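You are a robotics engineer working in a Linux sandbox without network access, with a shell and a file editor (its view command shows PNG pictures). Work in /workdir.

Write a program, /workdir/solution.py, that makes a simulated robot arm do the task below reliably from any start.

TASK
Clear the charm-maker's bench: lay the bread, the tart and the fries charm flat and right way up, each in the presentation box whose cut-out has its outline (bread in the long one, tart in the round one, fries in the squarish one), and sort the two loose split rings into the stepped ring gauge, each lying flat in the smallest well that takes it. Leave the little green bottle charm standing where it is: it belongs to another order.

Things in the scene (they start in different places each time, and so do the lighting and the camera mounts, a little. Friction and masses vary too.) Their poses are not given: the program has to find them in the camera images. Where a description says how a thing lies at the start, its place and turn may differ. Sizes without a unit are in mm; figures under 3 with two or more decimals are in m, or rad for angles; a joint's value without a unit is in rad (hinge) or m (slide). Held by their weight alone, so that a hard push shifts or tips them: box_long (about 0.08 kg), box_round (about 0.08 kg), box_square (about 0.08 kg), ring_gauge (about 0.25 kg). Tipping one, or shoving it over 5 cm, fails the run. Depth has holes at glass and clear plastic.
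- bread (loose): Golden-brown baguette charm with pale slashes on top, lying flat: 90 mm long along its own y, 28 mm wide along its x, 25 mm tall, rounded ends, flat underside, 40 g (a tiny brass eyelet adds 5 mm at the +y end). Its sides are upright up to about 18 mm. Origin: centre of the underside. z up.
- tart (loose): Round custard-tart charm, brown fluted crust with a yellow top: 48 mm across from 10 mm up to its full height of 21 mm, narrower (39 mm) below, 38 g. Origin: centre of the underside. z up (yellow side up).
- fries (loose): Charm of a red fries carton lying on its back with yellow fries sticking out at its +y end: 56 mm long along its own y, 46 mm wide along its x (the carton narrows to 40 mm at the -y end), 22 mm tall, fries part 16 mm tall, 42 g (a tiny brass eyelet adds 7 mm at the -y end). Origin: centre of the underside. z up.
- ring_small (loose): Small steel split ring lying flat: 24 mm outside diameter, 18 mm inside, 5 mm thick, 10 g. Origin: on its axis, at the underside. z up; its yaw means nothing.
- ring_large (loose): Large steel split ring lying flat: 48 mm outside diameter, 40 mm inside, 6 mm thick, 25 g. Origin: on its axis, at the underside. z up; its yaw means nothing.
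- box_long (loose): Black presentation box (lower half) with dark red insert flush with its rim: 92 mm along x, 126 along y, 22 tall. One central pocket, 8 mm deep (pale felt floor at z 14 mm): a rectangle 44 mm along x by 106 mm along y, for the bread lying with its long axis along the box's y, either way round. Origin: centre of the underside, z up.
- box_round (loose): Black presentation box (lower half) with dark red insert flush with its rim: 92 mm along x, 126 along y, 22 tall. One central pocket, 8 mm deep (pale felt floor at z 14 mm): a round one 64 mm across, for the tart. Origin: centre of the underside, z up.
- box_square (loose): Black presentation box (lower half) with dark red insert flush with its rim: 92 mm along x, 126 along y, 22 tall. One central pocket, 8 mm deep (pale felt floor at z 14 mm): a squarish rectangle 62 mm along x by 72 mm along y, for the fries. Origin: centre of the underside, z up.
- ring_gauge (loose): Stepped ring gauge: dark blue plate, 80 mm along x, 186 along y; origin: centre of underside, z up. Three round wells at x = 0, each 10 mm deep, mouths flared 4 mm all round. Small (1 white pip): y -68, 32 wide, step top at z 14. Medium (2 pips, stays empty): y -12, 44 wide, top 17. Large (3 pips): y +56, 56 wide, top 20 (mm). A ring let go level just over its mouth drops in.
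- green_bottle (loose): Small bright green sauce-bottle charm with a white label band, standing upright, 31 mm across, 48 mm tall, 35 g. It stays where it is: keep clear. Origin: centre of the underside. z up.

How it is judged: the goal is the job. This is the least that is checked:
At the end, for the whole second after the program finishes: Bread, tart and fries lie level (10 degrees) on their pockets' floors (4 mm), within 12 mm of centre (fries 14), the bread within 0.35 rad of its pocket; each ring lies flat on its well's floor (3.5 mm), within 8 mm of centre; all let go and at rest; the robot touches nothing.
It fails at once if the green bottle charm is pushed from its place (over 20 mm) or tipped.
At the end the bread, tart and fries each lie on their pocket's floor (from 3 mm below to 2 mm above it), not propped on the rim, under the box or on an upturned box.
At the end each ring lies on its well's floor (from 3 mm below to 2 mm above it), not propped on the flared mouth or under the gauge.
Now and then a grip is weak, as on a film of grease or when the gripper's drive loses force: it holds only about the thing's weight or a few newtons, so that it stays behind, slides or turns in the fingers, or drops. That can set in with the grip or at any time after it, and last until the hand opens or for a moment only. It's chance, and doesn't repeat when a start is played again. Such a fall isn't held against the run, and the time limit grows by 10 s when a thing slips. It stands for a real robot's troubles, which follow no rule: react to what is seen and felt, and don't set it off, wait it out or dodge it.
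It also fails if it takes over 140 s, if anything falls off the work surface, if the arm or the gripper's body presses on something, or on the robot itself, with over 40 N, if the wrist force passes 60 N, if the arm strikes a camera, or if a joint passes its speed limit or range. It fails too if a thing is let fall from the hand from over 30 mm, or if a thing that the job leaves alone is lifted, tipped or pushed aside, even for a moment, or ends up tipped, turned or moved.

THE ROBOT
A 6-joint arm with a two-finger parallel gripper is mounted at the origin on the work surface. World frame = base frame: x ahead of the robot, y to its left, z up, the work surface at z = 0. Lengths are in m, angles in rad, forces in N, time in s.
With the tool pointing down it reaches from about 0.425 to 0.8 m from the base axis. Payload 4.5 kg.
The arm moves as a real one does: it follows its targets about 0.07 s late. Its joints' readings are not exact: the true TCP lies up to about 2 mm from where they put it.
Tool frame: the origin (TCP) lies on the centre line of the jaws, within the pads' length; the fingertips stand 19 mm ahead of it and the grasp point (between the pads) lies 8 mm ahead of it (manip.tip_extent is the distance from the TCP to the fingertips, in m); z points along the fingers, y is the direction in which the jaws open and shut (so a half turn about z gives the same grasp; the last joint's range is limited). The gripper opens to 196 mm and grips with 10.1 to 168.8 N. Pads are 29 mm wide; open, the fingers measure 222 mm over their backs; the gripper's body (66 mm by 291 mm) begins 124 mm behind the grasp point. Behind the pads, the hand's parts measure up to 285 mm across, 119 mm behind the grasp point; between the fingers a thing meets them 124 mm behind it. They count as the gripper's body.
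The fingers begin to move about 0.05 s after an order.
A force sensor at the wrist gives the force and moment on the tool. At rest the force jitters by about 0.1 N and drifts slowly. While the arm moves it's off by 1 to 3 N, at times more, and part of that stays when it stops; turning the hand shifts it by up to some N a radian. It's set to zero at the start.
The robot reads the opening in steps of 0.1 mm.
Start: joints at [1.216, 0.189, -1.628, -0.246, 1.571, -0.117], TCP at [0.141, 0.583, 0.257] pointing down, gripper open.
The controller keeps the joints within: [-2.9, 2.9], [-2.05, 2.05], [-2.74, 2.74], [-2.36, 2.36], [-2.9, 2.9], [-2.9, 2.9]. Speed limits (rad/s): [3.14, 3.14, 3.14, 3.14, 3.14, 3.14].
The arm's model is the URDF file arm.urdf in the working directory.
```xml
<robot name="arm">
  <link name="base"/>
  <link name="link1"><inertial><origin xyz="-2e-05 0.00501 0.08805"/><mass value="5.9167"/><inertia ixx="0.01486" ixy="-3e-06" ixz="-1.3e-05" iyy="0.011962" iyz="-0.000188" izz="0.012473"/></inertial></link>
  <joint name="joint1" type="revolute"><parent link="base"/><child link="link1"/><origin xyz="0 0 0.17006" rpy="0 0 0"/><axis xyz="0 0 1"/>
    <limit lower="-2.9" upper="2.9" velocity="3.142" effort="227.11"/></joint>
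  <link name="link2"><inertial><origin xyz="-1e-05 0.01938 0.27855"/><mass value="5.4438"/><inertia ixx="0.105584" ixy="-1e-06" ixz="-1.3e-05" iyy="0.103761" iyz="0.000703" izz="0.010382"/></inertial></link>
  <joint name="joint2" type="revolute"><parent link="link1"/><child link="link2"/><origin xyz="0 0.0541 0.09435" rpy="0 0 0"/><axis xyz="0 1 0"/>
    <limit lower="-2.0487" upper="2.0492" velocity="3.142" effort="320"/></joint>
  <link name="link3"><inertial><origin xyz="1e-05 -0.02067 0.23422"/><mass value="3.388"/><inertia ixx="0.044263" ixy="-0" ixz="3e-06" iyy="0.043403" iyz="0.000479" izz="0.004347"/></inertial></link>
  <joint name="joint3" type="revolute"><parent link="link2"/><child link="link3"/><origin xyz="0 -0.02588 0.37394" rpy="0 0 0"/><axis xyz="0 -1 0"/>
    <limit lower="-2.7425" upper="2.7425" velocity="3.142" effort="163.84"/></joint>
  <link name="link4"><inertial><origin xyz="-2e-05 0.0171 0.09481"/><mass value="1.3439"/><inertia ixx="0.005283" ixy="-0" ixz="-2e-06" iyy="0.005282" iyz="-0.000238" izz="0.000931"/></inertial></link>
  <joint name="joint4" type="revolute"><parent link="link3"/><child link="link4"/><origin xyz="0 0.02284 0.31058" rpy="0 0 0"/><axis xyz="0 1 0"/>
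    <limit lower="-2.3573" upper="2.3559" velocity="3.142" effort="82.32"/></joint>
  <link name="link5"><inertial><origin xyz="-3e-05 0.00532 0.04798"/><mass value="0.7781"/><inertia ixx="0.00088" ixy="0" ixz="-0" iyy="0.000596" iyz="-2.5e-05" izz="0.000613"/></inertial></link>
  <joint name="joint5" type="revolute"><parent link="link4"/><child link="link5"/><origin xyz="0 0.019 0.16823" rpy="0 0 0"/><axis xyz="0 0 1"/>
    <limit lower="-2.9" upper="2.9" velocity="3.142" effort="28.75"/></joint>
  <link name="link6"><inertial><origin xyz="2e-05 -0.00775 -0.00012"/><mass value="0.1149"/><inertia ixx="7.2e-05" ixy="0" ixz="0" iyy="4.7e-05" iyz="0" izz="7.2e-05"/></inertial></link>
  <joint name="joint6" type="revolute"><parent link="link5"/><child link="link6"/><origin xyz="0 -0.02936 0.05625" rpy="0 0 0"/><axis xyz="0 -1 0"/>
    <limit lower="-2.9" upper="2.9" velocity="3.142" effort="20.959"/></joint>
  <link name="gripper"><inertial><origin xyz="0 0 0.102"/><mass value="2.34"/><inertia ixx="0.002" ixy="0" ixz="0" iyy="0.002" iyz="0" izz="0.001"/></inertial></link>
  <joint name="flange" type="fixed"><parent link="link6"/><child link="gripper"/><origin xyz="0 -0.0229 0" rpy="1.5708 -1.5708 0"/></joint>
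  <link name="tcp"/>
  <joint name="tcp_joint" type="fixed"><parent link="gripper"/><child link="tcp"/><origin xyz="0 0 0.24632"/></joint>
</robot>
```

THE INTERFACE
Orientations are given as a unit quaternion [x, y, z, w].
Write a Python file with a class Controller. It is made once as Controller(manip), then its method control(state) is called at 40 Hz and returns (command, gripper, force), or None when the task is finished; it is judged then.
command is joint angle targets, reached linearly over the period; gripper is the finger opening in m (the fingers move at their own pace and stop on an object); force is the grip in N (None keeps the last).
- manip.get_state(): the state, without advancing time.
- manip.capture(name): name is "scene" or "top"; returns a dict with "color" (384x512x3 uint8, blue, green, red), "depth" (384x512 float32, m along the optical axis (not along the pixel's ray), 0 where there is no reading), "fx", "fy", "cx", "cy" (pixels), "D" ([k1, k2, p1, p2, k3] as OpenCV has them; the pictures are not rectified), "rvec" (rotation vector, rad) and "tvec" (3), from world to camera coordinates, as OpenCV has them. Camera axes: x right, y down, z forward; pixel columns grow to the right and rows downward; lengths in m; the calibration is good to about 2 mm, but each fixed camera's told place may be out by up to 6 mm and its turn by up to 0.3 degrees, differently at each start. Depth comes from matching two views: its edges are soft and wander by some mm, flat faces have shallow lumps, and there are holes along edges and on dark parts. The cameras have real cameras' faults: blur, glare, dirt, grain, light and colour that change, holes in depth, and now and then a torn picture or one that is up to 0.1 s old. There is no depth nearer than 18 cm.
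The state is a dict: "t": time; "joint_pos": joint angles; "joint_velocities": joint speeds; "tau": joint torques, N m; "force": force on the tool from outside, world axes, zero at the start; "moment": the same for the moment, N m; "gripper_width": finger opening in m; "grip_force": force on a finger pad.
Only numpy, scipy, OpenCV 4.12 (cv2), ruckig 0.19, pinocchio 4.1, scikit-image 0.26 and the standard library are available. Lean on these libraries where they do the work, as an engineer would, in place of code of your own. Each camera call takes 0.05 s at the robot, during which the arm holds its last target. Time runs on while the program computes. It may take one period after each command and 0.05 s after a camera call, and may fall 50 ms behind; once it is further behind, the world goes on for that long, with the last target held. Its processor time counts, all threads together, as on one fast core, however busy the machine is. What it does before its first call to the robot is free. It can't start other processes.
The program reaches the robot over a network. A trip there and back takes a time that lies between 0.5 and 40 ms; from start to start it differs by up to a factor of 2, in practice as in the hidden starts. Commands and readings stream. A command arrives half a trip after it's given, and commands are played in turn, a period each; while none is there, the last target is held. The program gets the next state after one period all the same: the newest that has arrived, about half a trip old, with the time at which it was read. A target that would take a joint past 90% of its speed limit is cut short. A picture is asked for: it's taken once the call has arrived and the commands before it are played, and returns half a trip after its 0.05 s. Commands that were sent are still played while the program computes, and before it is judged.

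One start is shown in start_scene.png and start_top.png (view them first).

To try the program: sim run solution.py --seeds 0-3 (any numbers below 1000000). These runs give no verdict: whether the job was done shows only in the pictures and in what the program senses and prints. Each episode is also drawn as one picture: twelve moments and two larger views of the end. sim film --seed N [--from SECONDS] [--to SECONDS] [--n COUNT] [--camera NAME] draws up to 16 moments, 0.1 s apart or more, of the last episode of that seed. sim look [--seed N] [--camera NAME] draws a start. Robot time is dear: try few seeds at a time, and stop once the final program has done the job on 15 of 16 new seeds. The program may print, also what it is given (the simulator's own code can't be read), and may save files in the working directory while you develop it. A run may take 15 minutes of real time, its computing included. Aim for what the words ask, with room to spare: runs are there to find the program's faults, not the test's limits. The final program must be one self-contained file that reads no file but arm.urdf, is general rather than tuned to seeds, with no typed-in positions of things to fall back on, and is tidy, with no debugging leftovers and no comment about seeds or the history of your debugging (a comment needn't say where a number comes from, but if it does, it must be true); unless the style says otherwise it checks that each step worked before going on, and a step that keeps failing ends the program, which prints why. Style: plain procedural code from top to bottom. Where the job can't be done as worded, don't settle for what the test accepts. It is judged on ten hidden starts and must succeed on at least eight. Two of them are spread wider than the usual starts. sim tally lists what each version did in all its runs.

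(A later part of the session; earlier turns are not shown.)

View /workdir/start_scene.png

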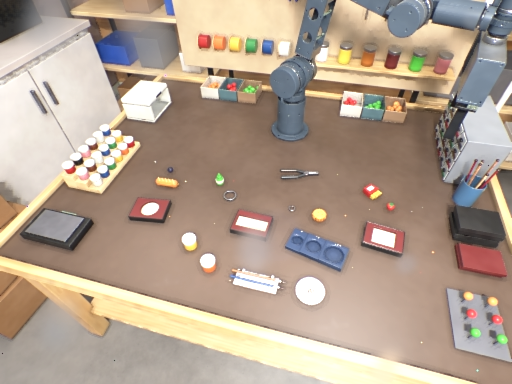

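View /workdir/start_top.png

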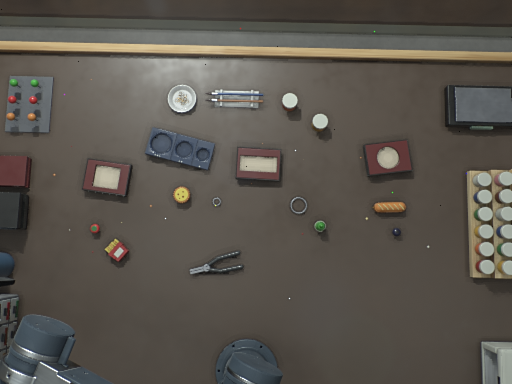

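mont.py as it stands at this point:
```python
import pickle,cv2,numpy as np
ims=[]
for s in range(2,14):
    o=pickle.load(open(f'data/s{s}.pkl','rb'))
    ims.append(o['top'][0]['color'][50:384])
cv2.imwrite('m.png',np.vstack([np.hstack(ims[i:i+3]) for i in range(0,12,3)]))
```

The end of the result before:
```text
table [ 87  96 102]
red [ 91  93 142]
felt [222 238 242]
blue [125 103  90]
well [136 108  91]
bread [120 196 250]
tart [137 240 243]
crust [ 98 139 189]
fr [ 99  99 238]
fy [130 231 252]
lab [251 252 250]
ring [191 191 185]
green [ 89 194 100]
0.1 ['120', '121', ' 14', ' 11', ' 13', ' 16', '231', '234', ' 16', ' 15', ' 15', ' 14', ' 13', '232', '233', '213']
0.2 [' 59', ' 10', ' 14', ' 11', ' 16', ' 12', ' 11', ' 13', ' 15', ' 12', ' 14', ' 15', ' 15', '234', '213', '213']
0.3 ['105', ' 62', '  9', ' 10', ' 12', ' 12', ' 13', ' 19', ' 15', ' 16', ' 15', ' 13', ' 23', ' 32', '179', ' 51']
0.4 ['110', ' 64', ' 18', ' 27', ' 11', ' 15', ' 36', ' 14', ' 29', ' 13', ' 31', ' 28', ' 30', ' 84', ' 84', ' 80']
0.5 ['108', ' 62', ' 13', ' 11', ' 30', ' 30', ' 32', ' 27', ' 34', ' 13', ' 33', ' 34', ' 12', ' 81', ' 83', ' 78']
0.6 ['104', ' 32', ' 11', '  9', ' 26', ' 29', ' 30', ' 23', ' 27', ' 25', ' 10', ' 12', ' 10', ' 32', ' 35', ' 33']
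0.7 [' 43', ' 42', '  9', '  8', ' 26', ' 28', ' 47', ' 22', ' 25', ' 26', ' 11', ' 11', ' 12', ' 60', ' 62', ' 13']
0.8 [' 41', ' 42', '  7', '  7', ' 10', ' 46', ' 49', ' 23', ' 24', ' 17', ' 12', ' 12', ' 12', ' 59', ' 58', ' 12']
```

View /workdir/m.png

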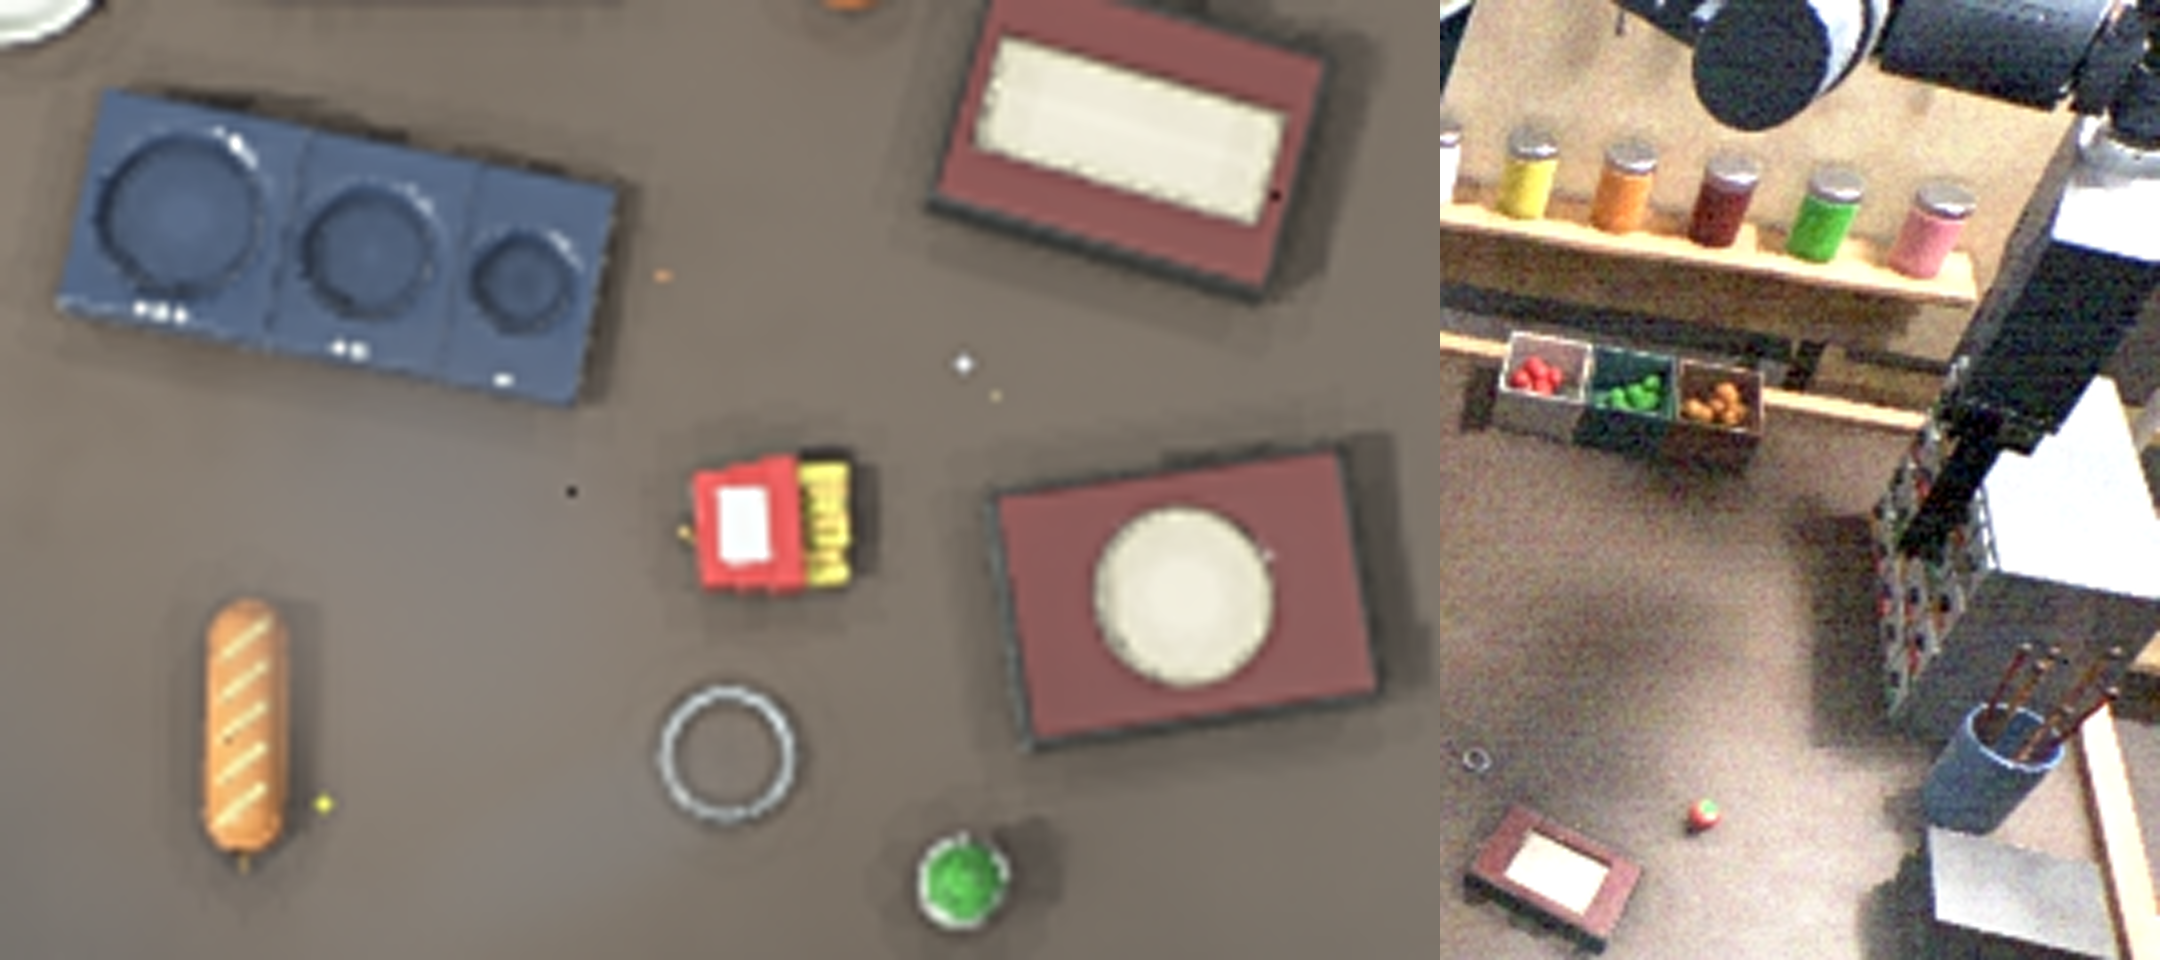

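```bash
cd /workdir; cat > p_head.py <<'E'
"""Puts three charms into their boxes and two split rings into the ring gauge.

Things are found in the top camera by template correlation and a fit of their drawings.
The camera's offset from the arm is learnt from things that the jaws have centred, heights
are found by touch, and each placement is checked in a new picture and redone if need be.
The job itself is run(), at the end: a generator that yields one command per period.
"""
import cv2
import numpy as np
import pinocchio as pin
from scipy import ndimage
from scipy.optimize import least_squares
from scipy.spatial import cKDTree

cv2.setNumThreads(1)
MM = 0.001

E
cat > p_see.py <<'E'
# ---------------------------------------------------------------- what things look like

# Rough colours (blue, green, red), for the search only; the fit finds its own.
BENCH, BLACK, WINE, FELT = (90, 98, 110), (55, 55, 55), (80, 82, 140), (205, 222, 230)
BLUE, NAVY, STEEL, WHITE = (130, 98, 78), (100, 74, 58), (190, 190, 190), (235, 235, 235)
CRUST, GOLD, YELLOW = (80, 135, 205), (105, 175, 235), (110, 220, 240)
RED, GREEN = (85, 85, 220), (70, 180, 80)


def slab(width, length, z, colour, y=0, corner=0, rim=None):
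    """A level rounded rectangle, in mm; one sunk below a rim shows only through that rim."""
    return dict(half=np.array([width, length]) * MM / 2, y=y * MM, corner=corner * MM, colour=colour,
                heights=[z * MM] if rim is None else [z * MM, rim * MM])


def disc(diameter, z, colour, y=0, rim=None):
    return slab(diameter, diameter, z, colour, y, diameter / 2, rim)


def hoop(outside, inside, z):
    return dict(disc(outside, z, STEEL), band=(outside - inside) * MM / 2)


def box(pocket):
    return [slab(92, 126, 0, BLACK), slab(92, 126, 22, BLACK), slab(86, 120, 22, WINE), pocket]


# Each thing's layers from back to front, the height at which it is searched for,
# and the turn after which it looks the same (0 for a round thing).
LOOKS = {
    "box_long": (box(slab(44, 106, 14, FELT, rim=22)), 0.020, np.pi),
    "box_round": (box(disc(64, 14, FELT, rim=22)), 0.020, np.pi),
    "box_square": (box(slab(62, 72, 14, FELT, rim=22)), 0.020, np.pi),
    "ring_gauge": ([slab(80, 186, 0, BLUE), slab(80, 186, 14, BLUE), slab(80, 136, 17, BLUE, y=25),
                    slab(80, 74, 20, BLUE, y=56),
                    disc(36, 12, NAVY, y=-68), disc(48, 15, NAVY, y=-12), disc(60, 18, NAVY, y=56)],
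                   0.017, 2 * np.pi),
    "bread": ([slab(28, 90, 16, CRUST, corner=13), slab(16, 74, 24, GOLD, corner=8)], 0.018, np.pi),
    "tart": ([disc(48, 18, CRUST), disc(39, 21, YELLOW)], 0.020, 0),
    "fries": ([slab(42, 18, 16, YELLOW, y=19), slab(41, 38, 21, RED, y=-9), slab(46, 14, 21, RED, y=4),
               slab(26, 18, 22, WHITE, y=-11)], 0.020, 2 * np.pi),
    "ring_small": ([hoop(24, 18, 4)], 0.004, 0),
    "ring_large": ([hoop(48, 40, 4)], 0.004, 0),
    "green_bottle": ([disc(31, 20, WHITE), disc(27, 32, GREEN)], 0.028, 0),
}
# Brightness counts less than hue, because shadows and glare change it most.
HUES = np.array([[0.15, 0.15, 0.15], [0, -0.7, 0.7], [-0.7, 0.35, 0.35]], np.float32)

# The map of the bench: cell (i, j) lies at GRID[i, j].
CELL = 0.0025
GRID = np.stack(np.meshgrid(np.arange(0.15, 0.95, CELL), np.arange(-0.66, 0.66, CELL), indexing="ij"), -1)
RANGE = np.linalg.norm(GRID, axis=-1)
WORK_AREA = (RANGE > 0.36) & (RANGE < 0.86) & (GRID[..., 0] > 0.2) & (abs(GRID[..., 1]) < 0.58)


def rot(angle):
    return np.array([[np.cos(angle), -np.sin(angle)], [np.sin(angle), np.cos(angle)]])


def wrap(angle, period=2 * np.pi):
    return (angle + period / 2) % period - period / 2


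def to_local(points, pose):
    return (points - pose[:2]) @ rot(pose[2])


def outside_by(layer, local):
    """Signed distance of points, in the thing's own frame, from a layer's edge."""
    d = abs(local - [0, layer["y"]]) - layer["half"] + layer["corner"]
    dx, dy = d[..., 0], d[..., 1]
    edge = np.hypot(np.maximum(dx, 0), np.maximum(dy, 0)) + np.minimum(np.maximum(dx, dy), 0) - layer["corner"]
    return np.maximum(edge, -edge - layer["band"]) if "band" in layer else edge


def outline_distance(name, local):
    return np.min([outside_by(layer, local) for layer in LOOKS[name][0]], axis=0)


def layer_shares(layers, local_at):
    """How much of each pixel shows the background and each layer; local_at(z) places the pixels."""
    shares, free = [], 1.0
    for layer in reversed(layers):
        distance = np.max([outside_by(layer, local_at(z)) for z in layer["heights"]], axis=0)
        cover = 0.5 - 0.5 * np.tanh(distance / 0.0015)
        shares.append(free * cover)
        free = free * (1 - cover)
    return np.stack([free] + shares[::-1], -1)


def make_templates(name):
    """The thing drawn on the bench at each yaw, as (yaw, picture) at the map's scale."""
    layers, _, period = LOOKS[name]
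    colours = np.array([BENCH] + [layer["colour"] for layer in layers]) @ HUES.T
    half = np.max([layer["half"] + [0, abs(layer["y"])] for layer in layers], axis=0)
    templates = []
    for yaw in np.arange(0, period, np.radians(10)) if period else [0.0]:
        cells = np.ceil((abs(rot(yaw)) @ half + 0.006) / CELL).astype(int)
        points = np.stack(np.mgrid[-cells[0]:cells[0] + 1, -cells[1]:cells[1] + 1], -1) * CELL
        shares = layer_shares(layers, lambda z: points @ rot(yaw))
        templates.append((yaw, (shares @ colours).astype(np.float32)))
    return templates


TEMPLATES = {name: make_templates(name) for name in LOOKS}


# ---------------------------------------------------------------- seeing

def take_pictures(manip, count):
    """Merges several top pictures, which removes grain, flicker and torn frames."""
    shots = [manip.capture("top") for _ in range(count)]
    colours = np.array([shot["color"] for shot in shots], np.float32)
    levels = colours[:, ::4, ::4].mean(axis=(1, 2), keepdims=True)
    colours = np.sort(colours * (np.median(levels, axis=0) / levels), axis=0)
    depths = np.array([shot["depth"] for shot in shots])
    readings = (depths > 0).sum(axis=0)
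    depth = np.where(readings > count // 2, depths.sum(axis=0) / np.maximum(readings, 1), np.nan)
    return shots[0], colours[count // 4:count - count // 4].mean(axis=0), depth


def level_camera(shot, depth):
    """The camera's told pose, corrected so that the bench it sees is the plane z = 0."""
    matrix = np.array([[shot["fx"], 0, shot["cx"]], [0, shot["fy"], shot["cy"]], [0, 0, 1]])
    lens = np.asarray(shot["D"], float)
    pixels = np.stack(np.meshgrid(np.arange(depth.shape[1]), np.arange(depth.shape[0])), -1).astype(float)
    flat = cv2.undistortPoints(pixels.reshape(-1, 1, 2), matrix, lens).reshape(pixels.shape)
    rays = np.dstack([flat, np.ones(depth.shape)])
    axes = cv2.Rodrigues(np.asarray(shot["rvec"], float))[0].T
    eye = -axes @ np.ravel(shot["tvec"])

    points = (eye + (rays * depth[..., None]) @ axes.T)[::2, ::2].reshape(-1, 3)
    points = points[(abs(points[:, 0] - 0.5) < 0.38) & (abs(points[:, 1]) < 0.55) & (abs(points[:, 2]) < 0.03)]
    terms = np.c_[points[:, :2] - eye[:2], np.ones(len(points))]
    plane = np.array([0, 0, np.median(points[:, 2])])
    for limit in (0.010, 0.007, 0.006, 0.006):
        on_bench = abs(points[:, 2] - terms @ plane) < limit
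        plane = np.linalg.lstsq(terms[on_bench], points[on_bench, 2], rcond=None)[0]
    axes = cv2.Rodrigues(np.array([-plane[1], plane[0], 0]))[0] @ axes
    return dict(matrix=matrix, lens=lens, axes=axes, eye=eye - [0, 0, plane[2]], rays=rays @ axes.T)


def project(camera, points, z):
    """Pixels at which points of the level plane z appear."""
    seen = (np.concatenate([points, np.full(points.shape[:-1] + (1,), z)], -1) - camera["eye"]) @ camera["axes"]
    x, y = seen[..., 0] / seen[..., 2], seen[..., 1] / seen[..., 2]
    k1, k2, p1, p2, k3 = camera["lens"]
    r2 = x * x + y * y
    radial = 1 + r2 * (k1 + r2 * (k2 + r2 * k3))
    bent = np.stack([x * radial + 2 * p1 * x * y + p2 * (r2 + 2 * x * x),
                     y * radial + 2 * p2 * x * y + p1 * (r2 + 2 * y * y)], -1)
    return (bent * np.diag(camera["matrix"])[:2] + camera["matrix"][:2, 2]).astype(np.float32)


def rectify(camera, image, points, z):
    return cv2.remap(image, project(camera, points, z), None, cv2.INTER_LINEAR, borderMode=cv2.BORDER_REPLICATE)


def make_view(camera, colour, depth):
    height = (camera["eye"][2] + camera["rays"][..., 2] * depth).astype(np.float32)
    known = np.isfinite(height).astype(np.float32)
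    height = cv2.blur(np.nan_to_num(height), (3, 3)) / np.maximum(cv2.blur(known, (3, 3)), 0.01)
    return dict(camera=camera, hues=colour @ HUES.T, height=height)


def search(view, name, allowed):
    """The best match of a thing's templates among the allowed map cells, as (score, pose)."""
    pad = max(max(template.shape[:2]) for _, template in TEMPLATES[name]) // 2
    rows, cols = (np.flatnonzero(allowed.any(axis=axis)) for axis in (1, 0))
    if len(rows) == 0:
        return 0.0, np.zeros(3)
    cells = np.stack(np.mgrid[rows[0] - pad:rows[-1] + pad + 1, cols[0] - pad:cols[-1] + pad + 1], -1)
    picture = rectify(view["camera"], view["hues"], GRID[0, 0] + cells * CELL, LOOKS[name][1])
    mask = allowed[rows[0]:rows[-1] + 1, cols[0]:cols[-1] + 1].astype(np.uint8)
    best = (-1.0, None)
    for yaw, template in TEMPLATES[name]:
        i, j = pad - template.shape[0] // 2, pad - template.shape[1] // 2
        part = picture[i:picture.shape[0] - i, j:picture.shape[1] - j]
        _, score, _, (col, row) = cv2.minMaxLoc(cv2.matchTemplate(part, template, cv2.TM_CCOEFF_NORMED), mask)
        if score > best[0]:
            best = (score, np.r_[GRID[rows[0] + row, cols[0] + col], yaw])
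    return best


def refine(view, name, pose, lift=0.0, backdrop=()):
    """Fits the thing's layers, in whatever colours suit best, to the pixels around a rough pose.

    lift is the height of its underside; backdrop lists the (name, pose) of what may lie under it.
    Returns the pose and the share of the picture's contrast that the drawing leaves unexplained.
    """
    layers, level, period = LOOKS[name]
    eye, rays = view["camera"]["eye"], view["camera"]["rays"]
    u, v = project(view["camera"], pose[:2], level + lift).astype(int)
    window = np.s_[max(v - 45, 0):v + 46, max(u - 45, 0):u + 46]
    slopes = (rays[window][..., :2] / rays[window][..., 2:]).reshape(-1, 2)
    near = outline_distance(name, to_local(eye[:2] + slopes * (level + lift - eye[2]), pose)) < 0.008
    slopes, hues = slopes[near], view["hues"][window].reshape(-1, 3)[near]

    def shares_of(drawing, at, raised):
        return layer_shares(drawing, lambda z: to_local(eye[:2] + slopes * (z + raised - eye[2]), at))

    behind = np.hstack([np.ones((len(hues), 1))] + [shares_of(LOOKS[n][0], p, 0)[:, 1:] for n, p in backdrop])

    def moved(step):
        return pose + np.r_[step[:2] * MM, step[2] * 0.02 if period else 0]

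    def misfit(step):
        shares = shares_of(layers, moved(step), lift)
        terms = np.hstack([shares[:, :1] * behind, shares[:, 1:]])
        colours = np.linalg.solve(terms.T @ terms + 1e-3 * np.eye(terms.shape[1]), terms.T @ hues)
        return (terms @ colours - hues).ravel()

    start = np.zeros(3 if period else 2)
    fit = least_squares(misfit, start, loss="soft_l1", f_scale=2 * misfit(start).std(), ftol=1e-4, max_nfev=15)
    return moved(fit.x), fit.fun.var() / (hues - hues.mean(axis=0)).var()


E
cat > t_see.py <<'E'
import pickle,sys,time
exec(open('p_head.py').read()+open('p_see.py').read())
class M:
    def __init__(s,l): s.l=l; s.i=0
    def capture(s,n): s.i+=1; return s.l[(s.i-1)%len(s.l)]
ims=[]
for s in range(16):
    o=pickle.load(open(f'data/s{s}.pkl','rb'))
    t0=time.process_time()
    shot,col,dep=take_pictures(M(o['top']),6); cam=level_camera(shot,dep); v=make_view(cam,col,dep)
    t1=time.process_time()
    im=cv2.resize(rectify(cam,col,GRID,.018).astype(np.uint8),None,fx=2,fy=2)
    line=''
    for n in LOOKS:
        sc,p=search(v,n,WORK_AREA); s2,_=search(v,n,WORK_AREA&(np.linalg.norm(GRID-p[:2],axis=-1)>.04))
        p2,mis=refine(v,n,p)
        line+=' %s %.2f/%.2f m%.2f d%.0f|'%(n[-5:],sc,s2,mis,1000*np.linalg.norm(p2[:2]-p[:2]))
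        if n=='ring_gauge': line+='y%.2f'%p2[2]
    print(s,line,'%.2f %.2f'%(t1-t0,time.process_time()-t1))
E
OMP_NUM_THREADS=1 python3 t_see.py
```

```text
0  _long 0.92/0.67 m0.03 d2| round 0.95/0.80 m0.04 d1| quare 0.86/0.83 m0.11 d2| gauge 0.90/0.60 m0.26 d1|y6.09 bread 0.91/0.48 m0.16 d1| tart 0.97/0.54 m0.05 d1| fries 0.91/0.48 m0.11 d1| small 0.72/0.46 m0.23 d2| large 0.74/0.31 m0.26 d1| ottle 0.89/0.37 m0.16 d1| 0.17 9.65
1  _long 0.91/0.66 m0.03 d1| round 0.94/0.86 m0.04 d1| quare 0.94/0.80 m0.05 d1| gauge 0.83/0.59 m0.22 d1|y-0.03 bread 0.94/0.51 m0.11 d1| tart 0.97/0.50 m0.06 d1| fries 0.93/0.49 m0.09 d1| small 0.75/0.41 m0.28 d1| large 0.73/0.30 m0.29 d1| ottle 0.87/0.35 m0.19 d1| 0.09 7.91
2  _long 0.89/0.66 m0.06 d2| round 0.90/0.82 m0.06 d1| quare 0.89/0.78 m0.07 d1| gauge 0.81/0.60 m0.30 d3|y0.07 bread 0.92/0.49 m0.15 d1| tart 0.95/0.53 m0.07 d1| fries 0.94/0.49 m0.10 d1| small 0.73/0.40 m0.35 d1| large 0.79/0.29 m0.23 d1| ottle 0.89/0.34 m0.12 d1| 0.09 10.31
3  _long 0.91/0.65 m0.06 d1| round 0.90/0.80 m0.08 d1| quare 0.87/0.79 m0.09 d1| gauge 0.86/0.62 m0.27 d0|y0.27 bread 0.93/0.49 m0.16 d0| tart 0.96/0.51 m0.06 d1| fries 0.94/0.48 m0.11 d1| small 0.64/0.40 m0.29 d2| large 0.79/0.35 m0.33 d1| ottle 0.80/0.37 m0.35 d2| 0.13 11.32
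4  _long 0.89/0.68 m0.08 d1| round 0.94/0.86 m0.04 d1| quare 0.94/0.82 m0.06 d1| gauge 0.83/0.59 m0.29 d1|y6.20 bread 0.94/0.52 m0.15 d1| tart 0.97/0.51 m0.05 d1| fries 0.89/0.50 m0.14 d1| small 0.66/0.43 m0.34 d1| large 0.76/0.30 m0.29 d1| ottle 0.86/0.34 m0.24 d0| 0.13 11.48
5  _long 0.91/0.67 m0.05 d1| round 0.92/0.87 m0.05 d0| quare 0.96/0.80 m0.03 d1| gauge 0.91/0.64 m0.26 d1|y0.20 bread 0.93/0.48 m0.15 d1| tart 0.96/0.46 m0.04 d1| fries 0.93/0.48 m0.12 d1| small 0.67/0.44 m0.32 d1| large 0.68/0.36 m0.26 d1| ottle 0.86/0.36 m0.29 d2| 0.14 11.81
6  _long 0.90/0.67 m0.07 d1| round 0.90/0.85 m0.09 d1| quare 0.92/0.77 m0.07 d1| gauge 0.90/0.62 m0.28 d1|y0.17 bread 0.92/0.49 m0.13 d1| tart 0.96/0.53 m0.06 d2| fries 0.92/0.48 m0.12 d0| small 0.78/0.38 m0.23 d1| large 0.80/0.29 m0.26 d1| ottle 0.89/0.37 m0.19 d0| 0.13 11.67
7  _long 0.92/0.67 m0.06 d1| round 0.89/0.85 m0.09 d1| quare 0.92/0.77 m0.05 d0| gauge 0.79/0.53 m0.29 d1|y0.03 bread 0.90/0.49 m0.18 d1| tart 0.97/0.51 m0.06 d1| fries 0.91/0.49 m0.10 d2| small 0.79/0.43 m0.26 d0| large 0.61/0.35 m0.52 d1| ottle 0.88/0.35 m0.26 d1| 0.14 10.38
8  _long 0.93/0.67 m0.05 d1| round 0.90/0.86 m0.05 d1| quare 0.93/0.78 m0.04 d1| gauge 0.79/0.58 m0.29 d1|y6.23 bread 0.91/0.51 m0.16 d1| tart 0.97/0.50 m0.05 d1| fries 0.90/0.51 m0.11 d1| small 0.79/0.43 m0.24 d1| large 0.85/0.29 m0.22 d1| ottle 0.89/0.32 m0.21 d1| 0.15 11.41
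9  _long 0.90/0.57 m0.06 d1| round 0.87/0.68 m0.07 d1| quare 0.77/0.75 m0.14 d2| gauge 0.92/0.63 m0.23 d1|y0.17 bread 0.62/0.47 m0.29 d1| tart 0.97/0.49 m0.07 d0| fries 0.84/0.46 m0.20 d1| small 0.63/0.32 m0.35 d1| large 0.72/0.29 m0.28 d1| ottle 0.89/0.35 m0.13 d1| 0.14 11.10
10  _long 0.94/0.68 m0.03 d1| round 0.94/0.86 m0.05 d1| quare 0.93/0.82 m0.03 d0| gauge 0.85/0.63 m0.26 d1|y0.25 bread 0.94/0.50 m0.11 d2| tart 0.97/0.49 m0.05 d1| fries 0.91/0.48 m0.11 d1| small 0.67/0.44 m0.38 d0| large 0.72/0.28 m0.31 d1| ottle 0.88/0.35 m0.21 d1| 0.13 11.66
11  _long 0.89/0.66 m0.05 d1| round 0.91/0.84 m0.05 d1| quare 0.94/0.78 m0.05 d0| gauge 0.90/0.63 m0.26 d2|y0.17 bread 0.77/0.48 m0.21 d1| tart 0.89/0.57 m0.12 d1| fries 0.92/0.43 m0.10 d1| small 0.82/0.36 m0.21 d0| large 0.67/0.30 m0.35 d1| ottle 0.87/0.32 m0.21 d1| 0.14 10.97
12  _long 0.94/0.67 m0.05 d1| round 0.87/0.81 m0.19 d1| quare 0.93/0.70 m0.06 d1| gauge 0.78/0.58 m0.24 d1|y-0.03 bread 0.95/0.48 m0.11 d1| tart 0.97/0.47 m0.05 d1| fries 0.90/0.47 m0.15 d0| small 0.76/0.38 m0.19 d1| large 0.79/0.30 m0.24 d1| ottle 0.79/0.37 m0.36 d2| 0.16 12.03
13  _long 0.92/0.67 m0.05 d1| round 0.91/0.84 m0.06 d1| quare 0.90/0.79 m0.08 d1| gauge 0.70/0.56 m0.48 d1|y3.08 bread 0.93/0.52 m0.11 d1| tart 0.97/0.52 m0.05 d1| fries 0.90/0.50 m0.14 d0| small 0.75/0.40 m0.26 d1| large 0.82/0.29 m0.19 d1| ottle 0.83/0.32 m0.31 d1| 0.14 11.77
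14  _long 0.90/0.66 m0.06 d1| round 0.91/0.76 m0.07 d1| quare 0.82/0.80 m0.10 d2| gauge 0.75/0.50 m0.33 d1|y0.00 bread 0.91/0.49 m0.14 d2| tart 0.95/0.54 m0.06 d1| fries 0.90/0.48 m0.15 d1| small 0.81/0.42 m0.22 d1| large 0.80/0.29 m0.31 d1| ottle 0.86/0.36 m0.28 d2| 0.12 9.45
15  _long 0.85/0.67 m0.07 d1| round 0.83/0.79 m0.18 d1| quare 0.91/0.69 m0.06 d1| gauge 0.86/0.63 m0.28 d1|y0.23 bread 0.95/0.51 m0.10 d1| tart 0.97/0.48 m0.05 d1| fries 0.83/0.50 m0.22 d1| small 0.78/0.49 m0.20 d1| large 0.86/0.33 m0.17 d1| ottle 0.84/0.35 m0.35 d1| 0.12 11.67
```

```bash
cd /workdir; python3 - <<'E'
s=open('p_see.py').read()
s=s.replace('''                    disc(36, 12, NAVY, y=-68), disc(48, 15, NAVY, y=-12), disc(60, 18, NAVY, y=56)],
                   0.017, 2 * np.pi),''','''                    *well(32, 14, -68, 1), *well(44, 17, -12, 2), *well(56, 20, 56, 3)], 0.017, 2 * np.pi),''')
s=s.replace('''def slab(width, length, z, colour, y=0, corner=0, rim=None):''','''def slab(width, length, z, colour, y=0, corner=0, rim=None, x=0):''')
s=s.replace('''y=y * MM, corner=corner * MM, colour=colour,
                heights''','''centre=np.array([x, y]) * MM, corner=corner * MM,
                colour=colour, heights''')
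s=s.replace('abs(local - [0, layer["y"]])','abs(local - layer["centre"])').replace('layer["half"] + [0, abs(layer["y"])]','layer["half"] + abs(layer["centre"])')
s=s.replace('''

# Each thing's layers''','''

def well(width, top, y, pips):
    return [disc(width + 8, top, BLUE, y), disc(width + 3, top - 3, NAVY, y), disc(width - 6, top - 10, BLUE, y),
            slab(4, 7 * pips - 3, top, STEEL, y, x=-35)]


# Each thing's layers''')
a=s.index('def make_templates'); b=s.index('TEMPLATES = {')
s=s[:a]+'''def search_scale(name):
    """Map cells per template pixel, and the weight of height: rings are fine and too low for depth."""
    return (1, 500) if name.startswith("ring_") and name != "ring_gauge" else (2, 2500)


def make_templates(name):
    """The thing drawn on the bench at each yaw, as (yaw, picture of hues and height)."""
    layers, _, period = LOOKS[name]
    stride, height_weight = search_scale(name)
    colours = np.array([BENCH] + [layer["colour"] for layer in layers]) @ HUES.T
    heights = np.array([0] + [layer["heights"][0] for layer in layers]) * height_weight
    half = np.max([layer["half"] + abs(layer["centre"]) for layer in layers], axis=0)
    templates = []
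    for yaw in np.arange(0, period - 0.01, np.radians(15)) if period else [0.0]:
        cells = np.ceil((abs(rot(yaw)) @ half + 0.006) / (CELL * stride)).astype(int) * stride
        points = np.stack(np.mgrid[-cells[0]:cells[0] + 1, -cells[1]:cells[1] + 1], -1) * CELL
        shares = layer_shares(layers, lambda z: points @ rot(yaw))
        picture = np.dstack([shares @ colours, cv2.GaussianBlur(shares @ heights, (0, 0), 1.5)])
        templates.append((yaw, thin_out(picture.astype(np.float32), stride)))
    return templates


def thin_out(picture, stride):
    return picture if stride == 1 else cv2.pyrDown(picture)


'''+s[b:]
a=s.index('def search(view'); b=s.index('def refine')
s=s[:a]+'''def search(view, name, allowed):
    """The best match of a thing's templates among the allowed map cells, as (score, pose)."""
    stride, height_weight = search_scale(name)
    allowed, places = allowed[::stride, ::stride], GRID[::stride, ::stride]
    rows, cols = (np.flatnonzero(allowed.any(axis=axis)) for axis in (1, 0))
    if len(rows) == 0:
        return -1.0, np.zeros(3)
    pad = max(max(template.shape[:2]) for _, template in TEMPLATES[name]) // 2
    cells = np.stack(np.mgrid[(rows[0] - pad) * stride:(rows[-1] + pad) * stride + 1,
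                              (cols[0] - pad) * stride:(cols[-1] + pad) * stride + 1], -1)
    picture = np.dstack([view["hues"], view["height"] * height_weight])
    picture = thin_out(rectify(view["camera"], picture, GRID[0, 0] + cells * CELL, LOOKS[name][1]), stride)
    mask = allowed[rows[0]:rows[-1] + 1, cols[0]:cols[-1] + 1].astype(np.uint8)
    best = (-1.0, np.zeros(3))
    for yaw, template in TEMPLATES[name]:
        i, j = pad - template.shape[0] // 2, pad - template.shape[1] // 2
        part = picture[i:picture.shape[0] - i, j:picture.shape[1] - j]
        _, score, _, (col, row) = cv2.minMaxLoc(cv2.matchTemplate(part, template, cv2.TM_CCOEFF_NORMED), mask)
        if score > best[0]:
            best = (score, np.r_[places[rows[0] + row, cols[0] + col], yaw])
    return best


'''+s[b:]
open('p_see.py','w').write(s)
E
cat > t_see.py <<'E'
import pickle,sys,time
exec(open('p_head.py').read()+open('p_see.py').read())
class M:
    def __init__(s,l): s.l=l; s.i=0
    def capture(s,n): s.i+=1; return s.l[(s.i-1)%len(s.l)]
ims=[]
for s in range(16):
    o=pickle.load(open(f'data/s{s}.pkl','rb'))
    t0=time.process_time()
    shot,col,dep=take_pictures(M(o['top']),6); cam=level_camera(shot,dep); v=make_view(cam,col,dep)
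    t1=time.process_time()
    line='';T=0;T2=0
    big=cv2.resize(col.astype(np.uint8),None,fx=6,fy=6,interpolation=cv2.INTER_CUBIC); row=[]
    for n in LOOKS:
        t=time.process_time();sc,p=search(v,n,WORK_AREA);T+=time.process_time()-t; s2,_=search(v,n,WORK_AREA&(np.linalg.norm(GRID-p[:2],axis=-1)>.04))
        t=time.process_time();p2,mis=refine(v,n,p);p3,mis=refine(v,n,p2);T2+=time.process_time()-t
        line+=' %s %.2f/%.2f m%.2f d%.1f|'%(n[-5:],sc,s2,mis,1000*np.linalg.norm(p2[:2]-p3[:2]))
        if n=='ring_gauge': line+='y%.2f %.2f|'%(p2[2],refine(v,n,p3+[0,0,np.pi])[1])
        if n=='box_round': line+='%.2f|'%(refine(v,'box_square',p3)[1])
        if n=='box_square': line+='%.2f|'%(refine(v,'box_round',p3)[1])
        if n in('ring_gauge','fries','bread','ring_small') and s in (0,9,11,13,14):
            g=np.stack(np.mgrid[-50:50:.25,-100:100:.25] if n=='ring_gauge' else np.mgrid[-50:50:.25,-50:50:.25],-1)*MM
            im=rectify(cam,col,p3[:2]+g@rot(p3[2]).T,LOOKS[n][1]).astype(np.uint8)
            for l in LOOKS[n][0]: im[abs(outside_by(l,g))<.00015]=(0,255,0)
            row.append(im)
    if row: ims.append(np.hstack(row))
    print(s,line,'%.2f %.2f %.2f'%(t1-t0,T,T2))
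cv2.imwrite('m.png',np.vstack(ims))
E
OMP_NUM_THREADS=1 python3 t_see.py
```

View /workdir/m.png

```text
0  _long 0.94/0.78 m0.03 d0.0| round 0.92/0.89 m0.04 d0.0|0.27| quare 0.92/0.86 m0.11 d0.0|0.26| gauge 0.91/0.70 m0.18 d0.1|y6.09 0.30| bread 0.94/0.60 m0.17 d0.0| tart 0.97/0.62 m0.05 d0.0| fries 0.91/0.63 m0.11 d0.0| small 0.72/0.43 m0.22 d0.0| large 0.74/0.31 m0.26 d0.0| ottle 0.93/0.55 m0.15 d0.0| 0.16 1.59 0.38
1  _long 0.93/0.76 m0.03 d0.1| round 0.94/0.89 m0.04 d0.0|0.27| quare 0.93/0.85 m0.04 d0.0|0.20| gauge 0.87/0.64 m0.17 d0.0|y-0.03 0.28| bread 0.93/0.60 m0.11 d0.0| tart 0.95/0.52 m0.06 d0.0| fries 0.94/0.63 m0.09 d0.0| small 0.74/0.40 m0.29 d0.0| large 0.72/0.30 m0.29 d0.0| ottle 0.92/0.55 m0.19 d0.0| 0.14 1.36 0.35
2  _long 0.93/0.80 m0.06 d0.0| round 0.93/0.89 m0.06 d0.0|0.27| quare 0.91/0.87 m0.07 d0.0|0.19| gauge 0.84/0.60 m0.23 d0.1|y0.08 0.34| bread 0.93/0.60 m0.14 d0.0| tart 0.94/0.59 m0.07 d0.0| fries 0.92/0.60 m0.10 d0.0| small 0.72/0.40 m0.35 d0.0| large 0.79/0.29 m0.23 d0.0| ottle 0.90/0.55 m0.12 d0.0| 0.09 1.16 0.31
3  _long 0.90/0.80 m0.07 d0.0| round 0.94/0.86 m0.08 d0.1|0.29| quare 0.90/0.88 m0.09 d0.0|0.21| gauge 0.93/0.68 m0.20 d0.0|y0.28 0.31| bread 0.92/0.59 m0.16 d0.0| tart 0.97/0.58 m0.06 d0.0| fries 0.94/0.63 m0.11 d0.0| small 0.64/0.39 m0.29 d0.0| large 0.79/0.35 m0.33 d0.0| ottle 0.87/0.54 m0.38 d0.1| 0.08 1.27 0.33
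4  _long 0.93/0.80 m0.08 d0.0| round 0.95/0.90 m0.04 d0.0|0.26| quare 0.93/0.88 m0.05 d0.0|0.20| gauge 0.82/0.65 m0.19 d0.2|y6.20 0.35| bread 0.93/0.63 m0.15 d0.0| tart 0.96/0.60 m0.05 d0.0| fries 0.91/0.62 m0.14 d0.0| small 0.66/0.42 m0.33 d0.0| large 0.76/0.30 m0.29 d0.0| ottle 0.92/0.57 m0.24 d0.0| 0.12 1.32 0.44
5  _long 0.90/0.81 m0.06 d0.0| round 0.96/0.89 m0.05 d0.0|0.27| quare 0.92/0.90 m0.03 d0.0|0.22| gauge 0.89/0.68 m0.18 d0.1|y0.20 0.31| bread 0.89/0.61 m0.15 d0.0| tart 0.94/0.55 m0.04 d0.0| fries 0.92/0.62 m0.12 d0.0| small 0.67/0.39 m0.32 d0.0| large 0.68/0.32 m0.27 d0.0| ottle 0.89/0.55 m0.29 d0.0| 0.13 1.58 0.44
6  _long 0.90/0.80 m0.07 d0.0| round 0.91/0.91 m0.09 d0.0|0.31| quare 0.93/0.85 m0.07 d0.0|0.22| gauge 0.88/0.65 m0.21 d0.1|y0.17 0.32| bread 0.95/0.59 m0.14 d0.0| tart 0.95/0.60 m0.06 d0.0| fries 0.92/0.61 m0.12 d0.0| small 0.78/0.37 m0.23 d0.0| large 0.80/0.29 m0.26 d0.0| ottle 0.94/0.54 m0.19 d0.0| 0.14 1.55 0.43
7  _long 0.91/0.78 m0.06 d0.1| round 0.92/0.87 m0.09 d0.0|0.29| quare 0.90/0.86 m0.05 d0.1|0.20| gauge 0.84/0.63 m0.20 d0.1|y0.03 0.35| bread 0.91/0.59 m0.17 d0.0| tart 0.95/0.58 m0.06 d0.0| fries 0.94/0.59 m0.10 d0.0| small 0.79/0.41 m0.27 d0.0| large 0.61/0.35 m0.53 d0.0| ottle 0.91/0.56 m0.26 d0.0| 0.11 1.52 0.45
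8  _long 0.91/0.80 m0.05 d0.0| round 0.90/0.89 m0.19 d0.0|0.04| quare 0.91/0.83 m0.04 d0.0|0.19| gauge 0.87/0.63 m0.20 d0.1|y-0.05 0.36| bread 0.93/0.61 m0.15 d0.0| tart 0.94/0.59 m0.05 d0.0| fries 0.91/0.62 m0.11 d0.0| small 0.79/0.37 m0.24 d0.0| large 0.85/0.29 m0.22 d0.0| ottle 0.85/0.59 m0.21 d0.0| 0.12 1.60 0.47
9  _long 0.89/0.74 m0.06 d0.0| round 0.92/0.82 m0.06 d0.0|0.29| quare 0.85/0.85 m0.29 d0.0|0.06| gauge 0.89/0.67 m0.18 d0.0|y0.17 0.27| bread 0.76/0.57 m0.30 d0.0| tart 0.96/0.60 m0.07 d0.0| fries 0.88/0.60 m0.20 d0.0| small 0.63/0.32 m0.35 d0.0| large 0.72/0.28 m0.28 d0.0| ottle 0.91/0.54 m0.13 d0.0| 0.11 1.57 0.38
10  _long 0.96/0.79 m0.03 d0.0| round 0.93/0.89 m0.05 d0.0|0.27| quare 0.93/0.87 m0.03 d0.0|0.18| gauge 0.92/0.69 m0.18 d0.0|y0.25 0.31| bread 0.95/0.59 m0.11 d0.0| tart 0.98/0.56 m0.05 d0.0| fries 0.93/0.60 m0.11 d0.0| small 0.67/0.43 m0.38 d0.0| large 0.72/0.28 m0.30 d0.0| ottle 0.87/0.57 m0.21 d0.0| 0.13 1.64 0.37
11  _long 0.93/0.78 m0.05 d0.0| round 0.94/0.87 m0.05 d0.0|0.24| quare 0.92/0.87 m0.05 d0.0|0.24| gauge 0.89/0.70 m0.19 d0.0|y0.17 0.32| bread 0.82/0.52 m0.21 d0.0| tart 0.85/0.56 m0.13 d0.0| fries 0.93/0.59 m0.10 d0.0| small 0.82/0.34 m0.21 d0.0| large 0.67/0.29 m0.35 d0.0| ottle 0.91/0.59 m0.21 d0.0| 0.14 1.57 0.44
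12  _long 0.92/0.77 m0.05 d0.0| round 0.90/0.88 m0.18 d0.0|0.06| quare 0.93/0.83 m0.06 d0.0|0.18| gauge 0.87/0.62 m0.19 d0.0|y-0.03 0.31| bread 0.94/0.60 m0.11 d0.0| tart 0.96/0.52 m0.05 d0.0| fries 0.88/0.61 m0.15 d0.0| small 0.76/0.38 m0.19 d0.0| large 0.79/0.30 m0.24 d0.0| ottle 0.84/0.56 m0.38 d0.0| 0.13 1.62 0.45
13  _long 0.90/0.80 m0.05 d0.0| round 0.93/0.89 m0.06 d0.0|0.27| quare 0.91/0.87 m0.08 d0.0|0.20| gauge 0.80/0.57 m0.32 d0.0|y-0.06 0.47| bread 0.90/0.60 m0.11 d0.0| tart 0.98/0.61 m0.05 d0.0| fries 0.91/0.64 m0.14 d0.0| small 0.75/0.38 m0.26 d0.0| large 0.82/0.28 m0.19 d0.0| ottle 0.89/0.55 m0.31 d0.1| 0.13 1.64 0.41
14  _long 0.91/0.80 m0.06 d0.1| round 0.92/0.87 m0.08 d0.0|0.29| quare 0.90/0.86 m0.10 d0.1|0.21| gauge 0.84/0.59 m0.23 d0.0|y0.00 0.39| bread 0.95/0.57 m0.14 d0.0| tart 0.96/0.63 m0.06 d0.0| fries 0.91/0.61 m0.15 d0.0| small 0.80/0.41 m0.22 d0.0| large 0.79/0.29 m0.31 d0.0| ottle 0.92/0.55 m0.28 d0.0| 0.13 1.65 0.44
15  _long 0.91/0.81 m0.07 d0.0| round 0.90/0.85 m0.19 d0.1|0.06| quare 0.92/0.79 m0.06 d0.1|0.19| gauge 0.89/0.69 m0.20 d0.2|y0.23 0.36| bread 0.93/0.62 m0.10 d0.0| tart 0.97/0.53 m0.05 d0.0| fries 0.86/0.65 m0.22 d0.0| small 0.77/0.48 m0.20 d0.0| large 0.86/0.33 m0.18 d0.0| ottle 0.89/0.58 m0.35 d0.0| 0.10 1.22 0.33
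```

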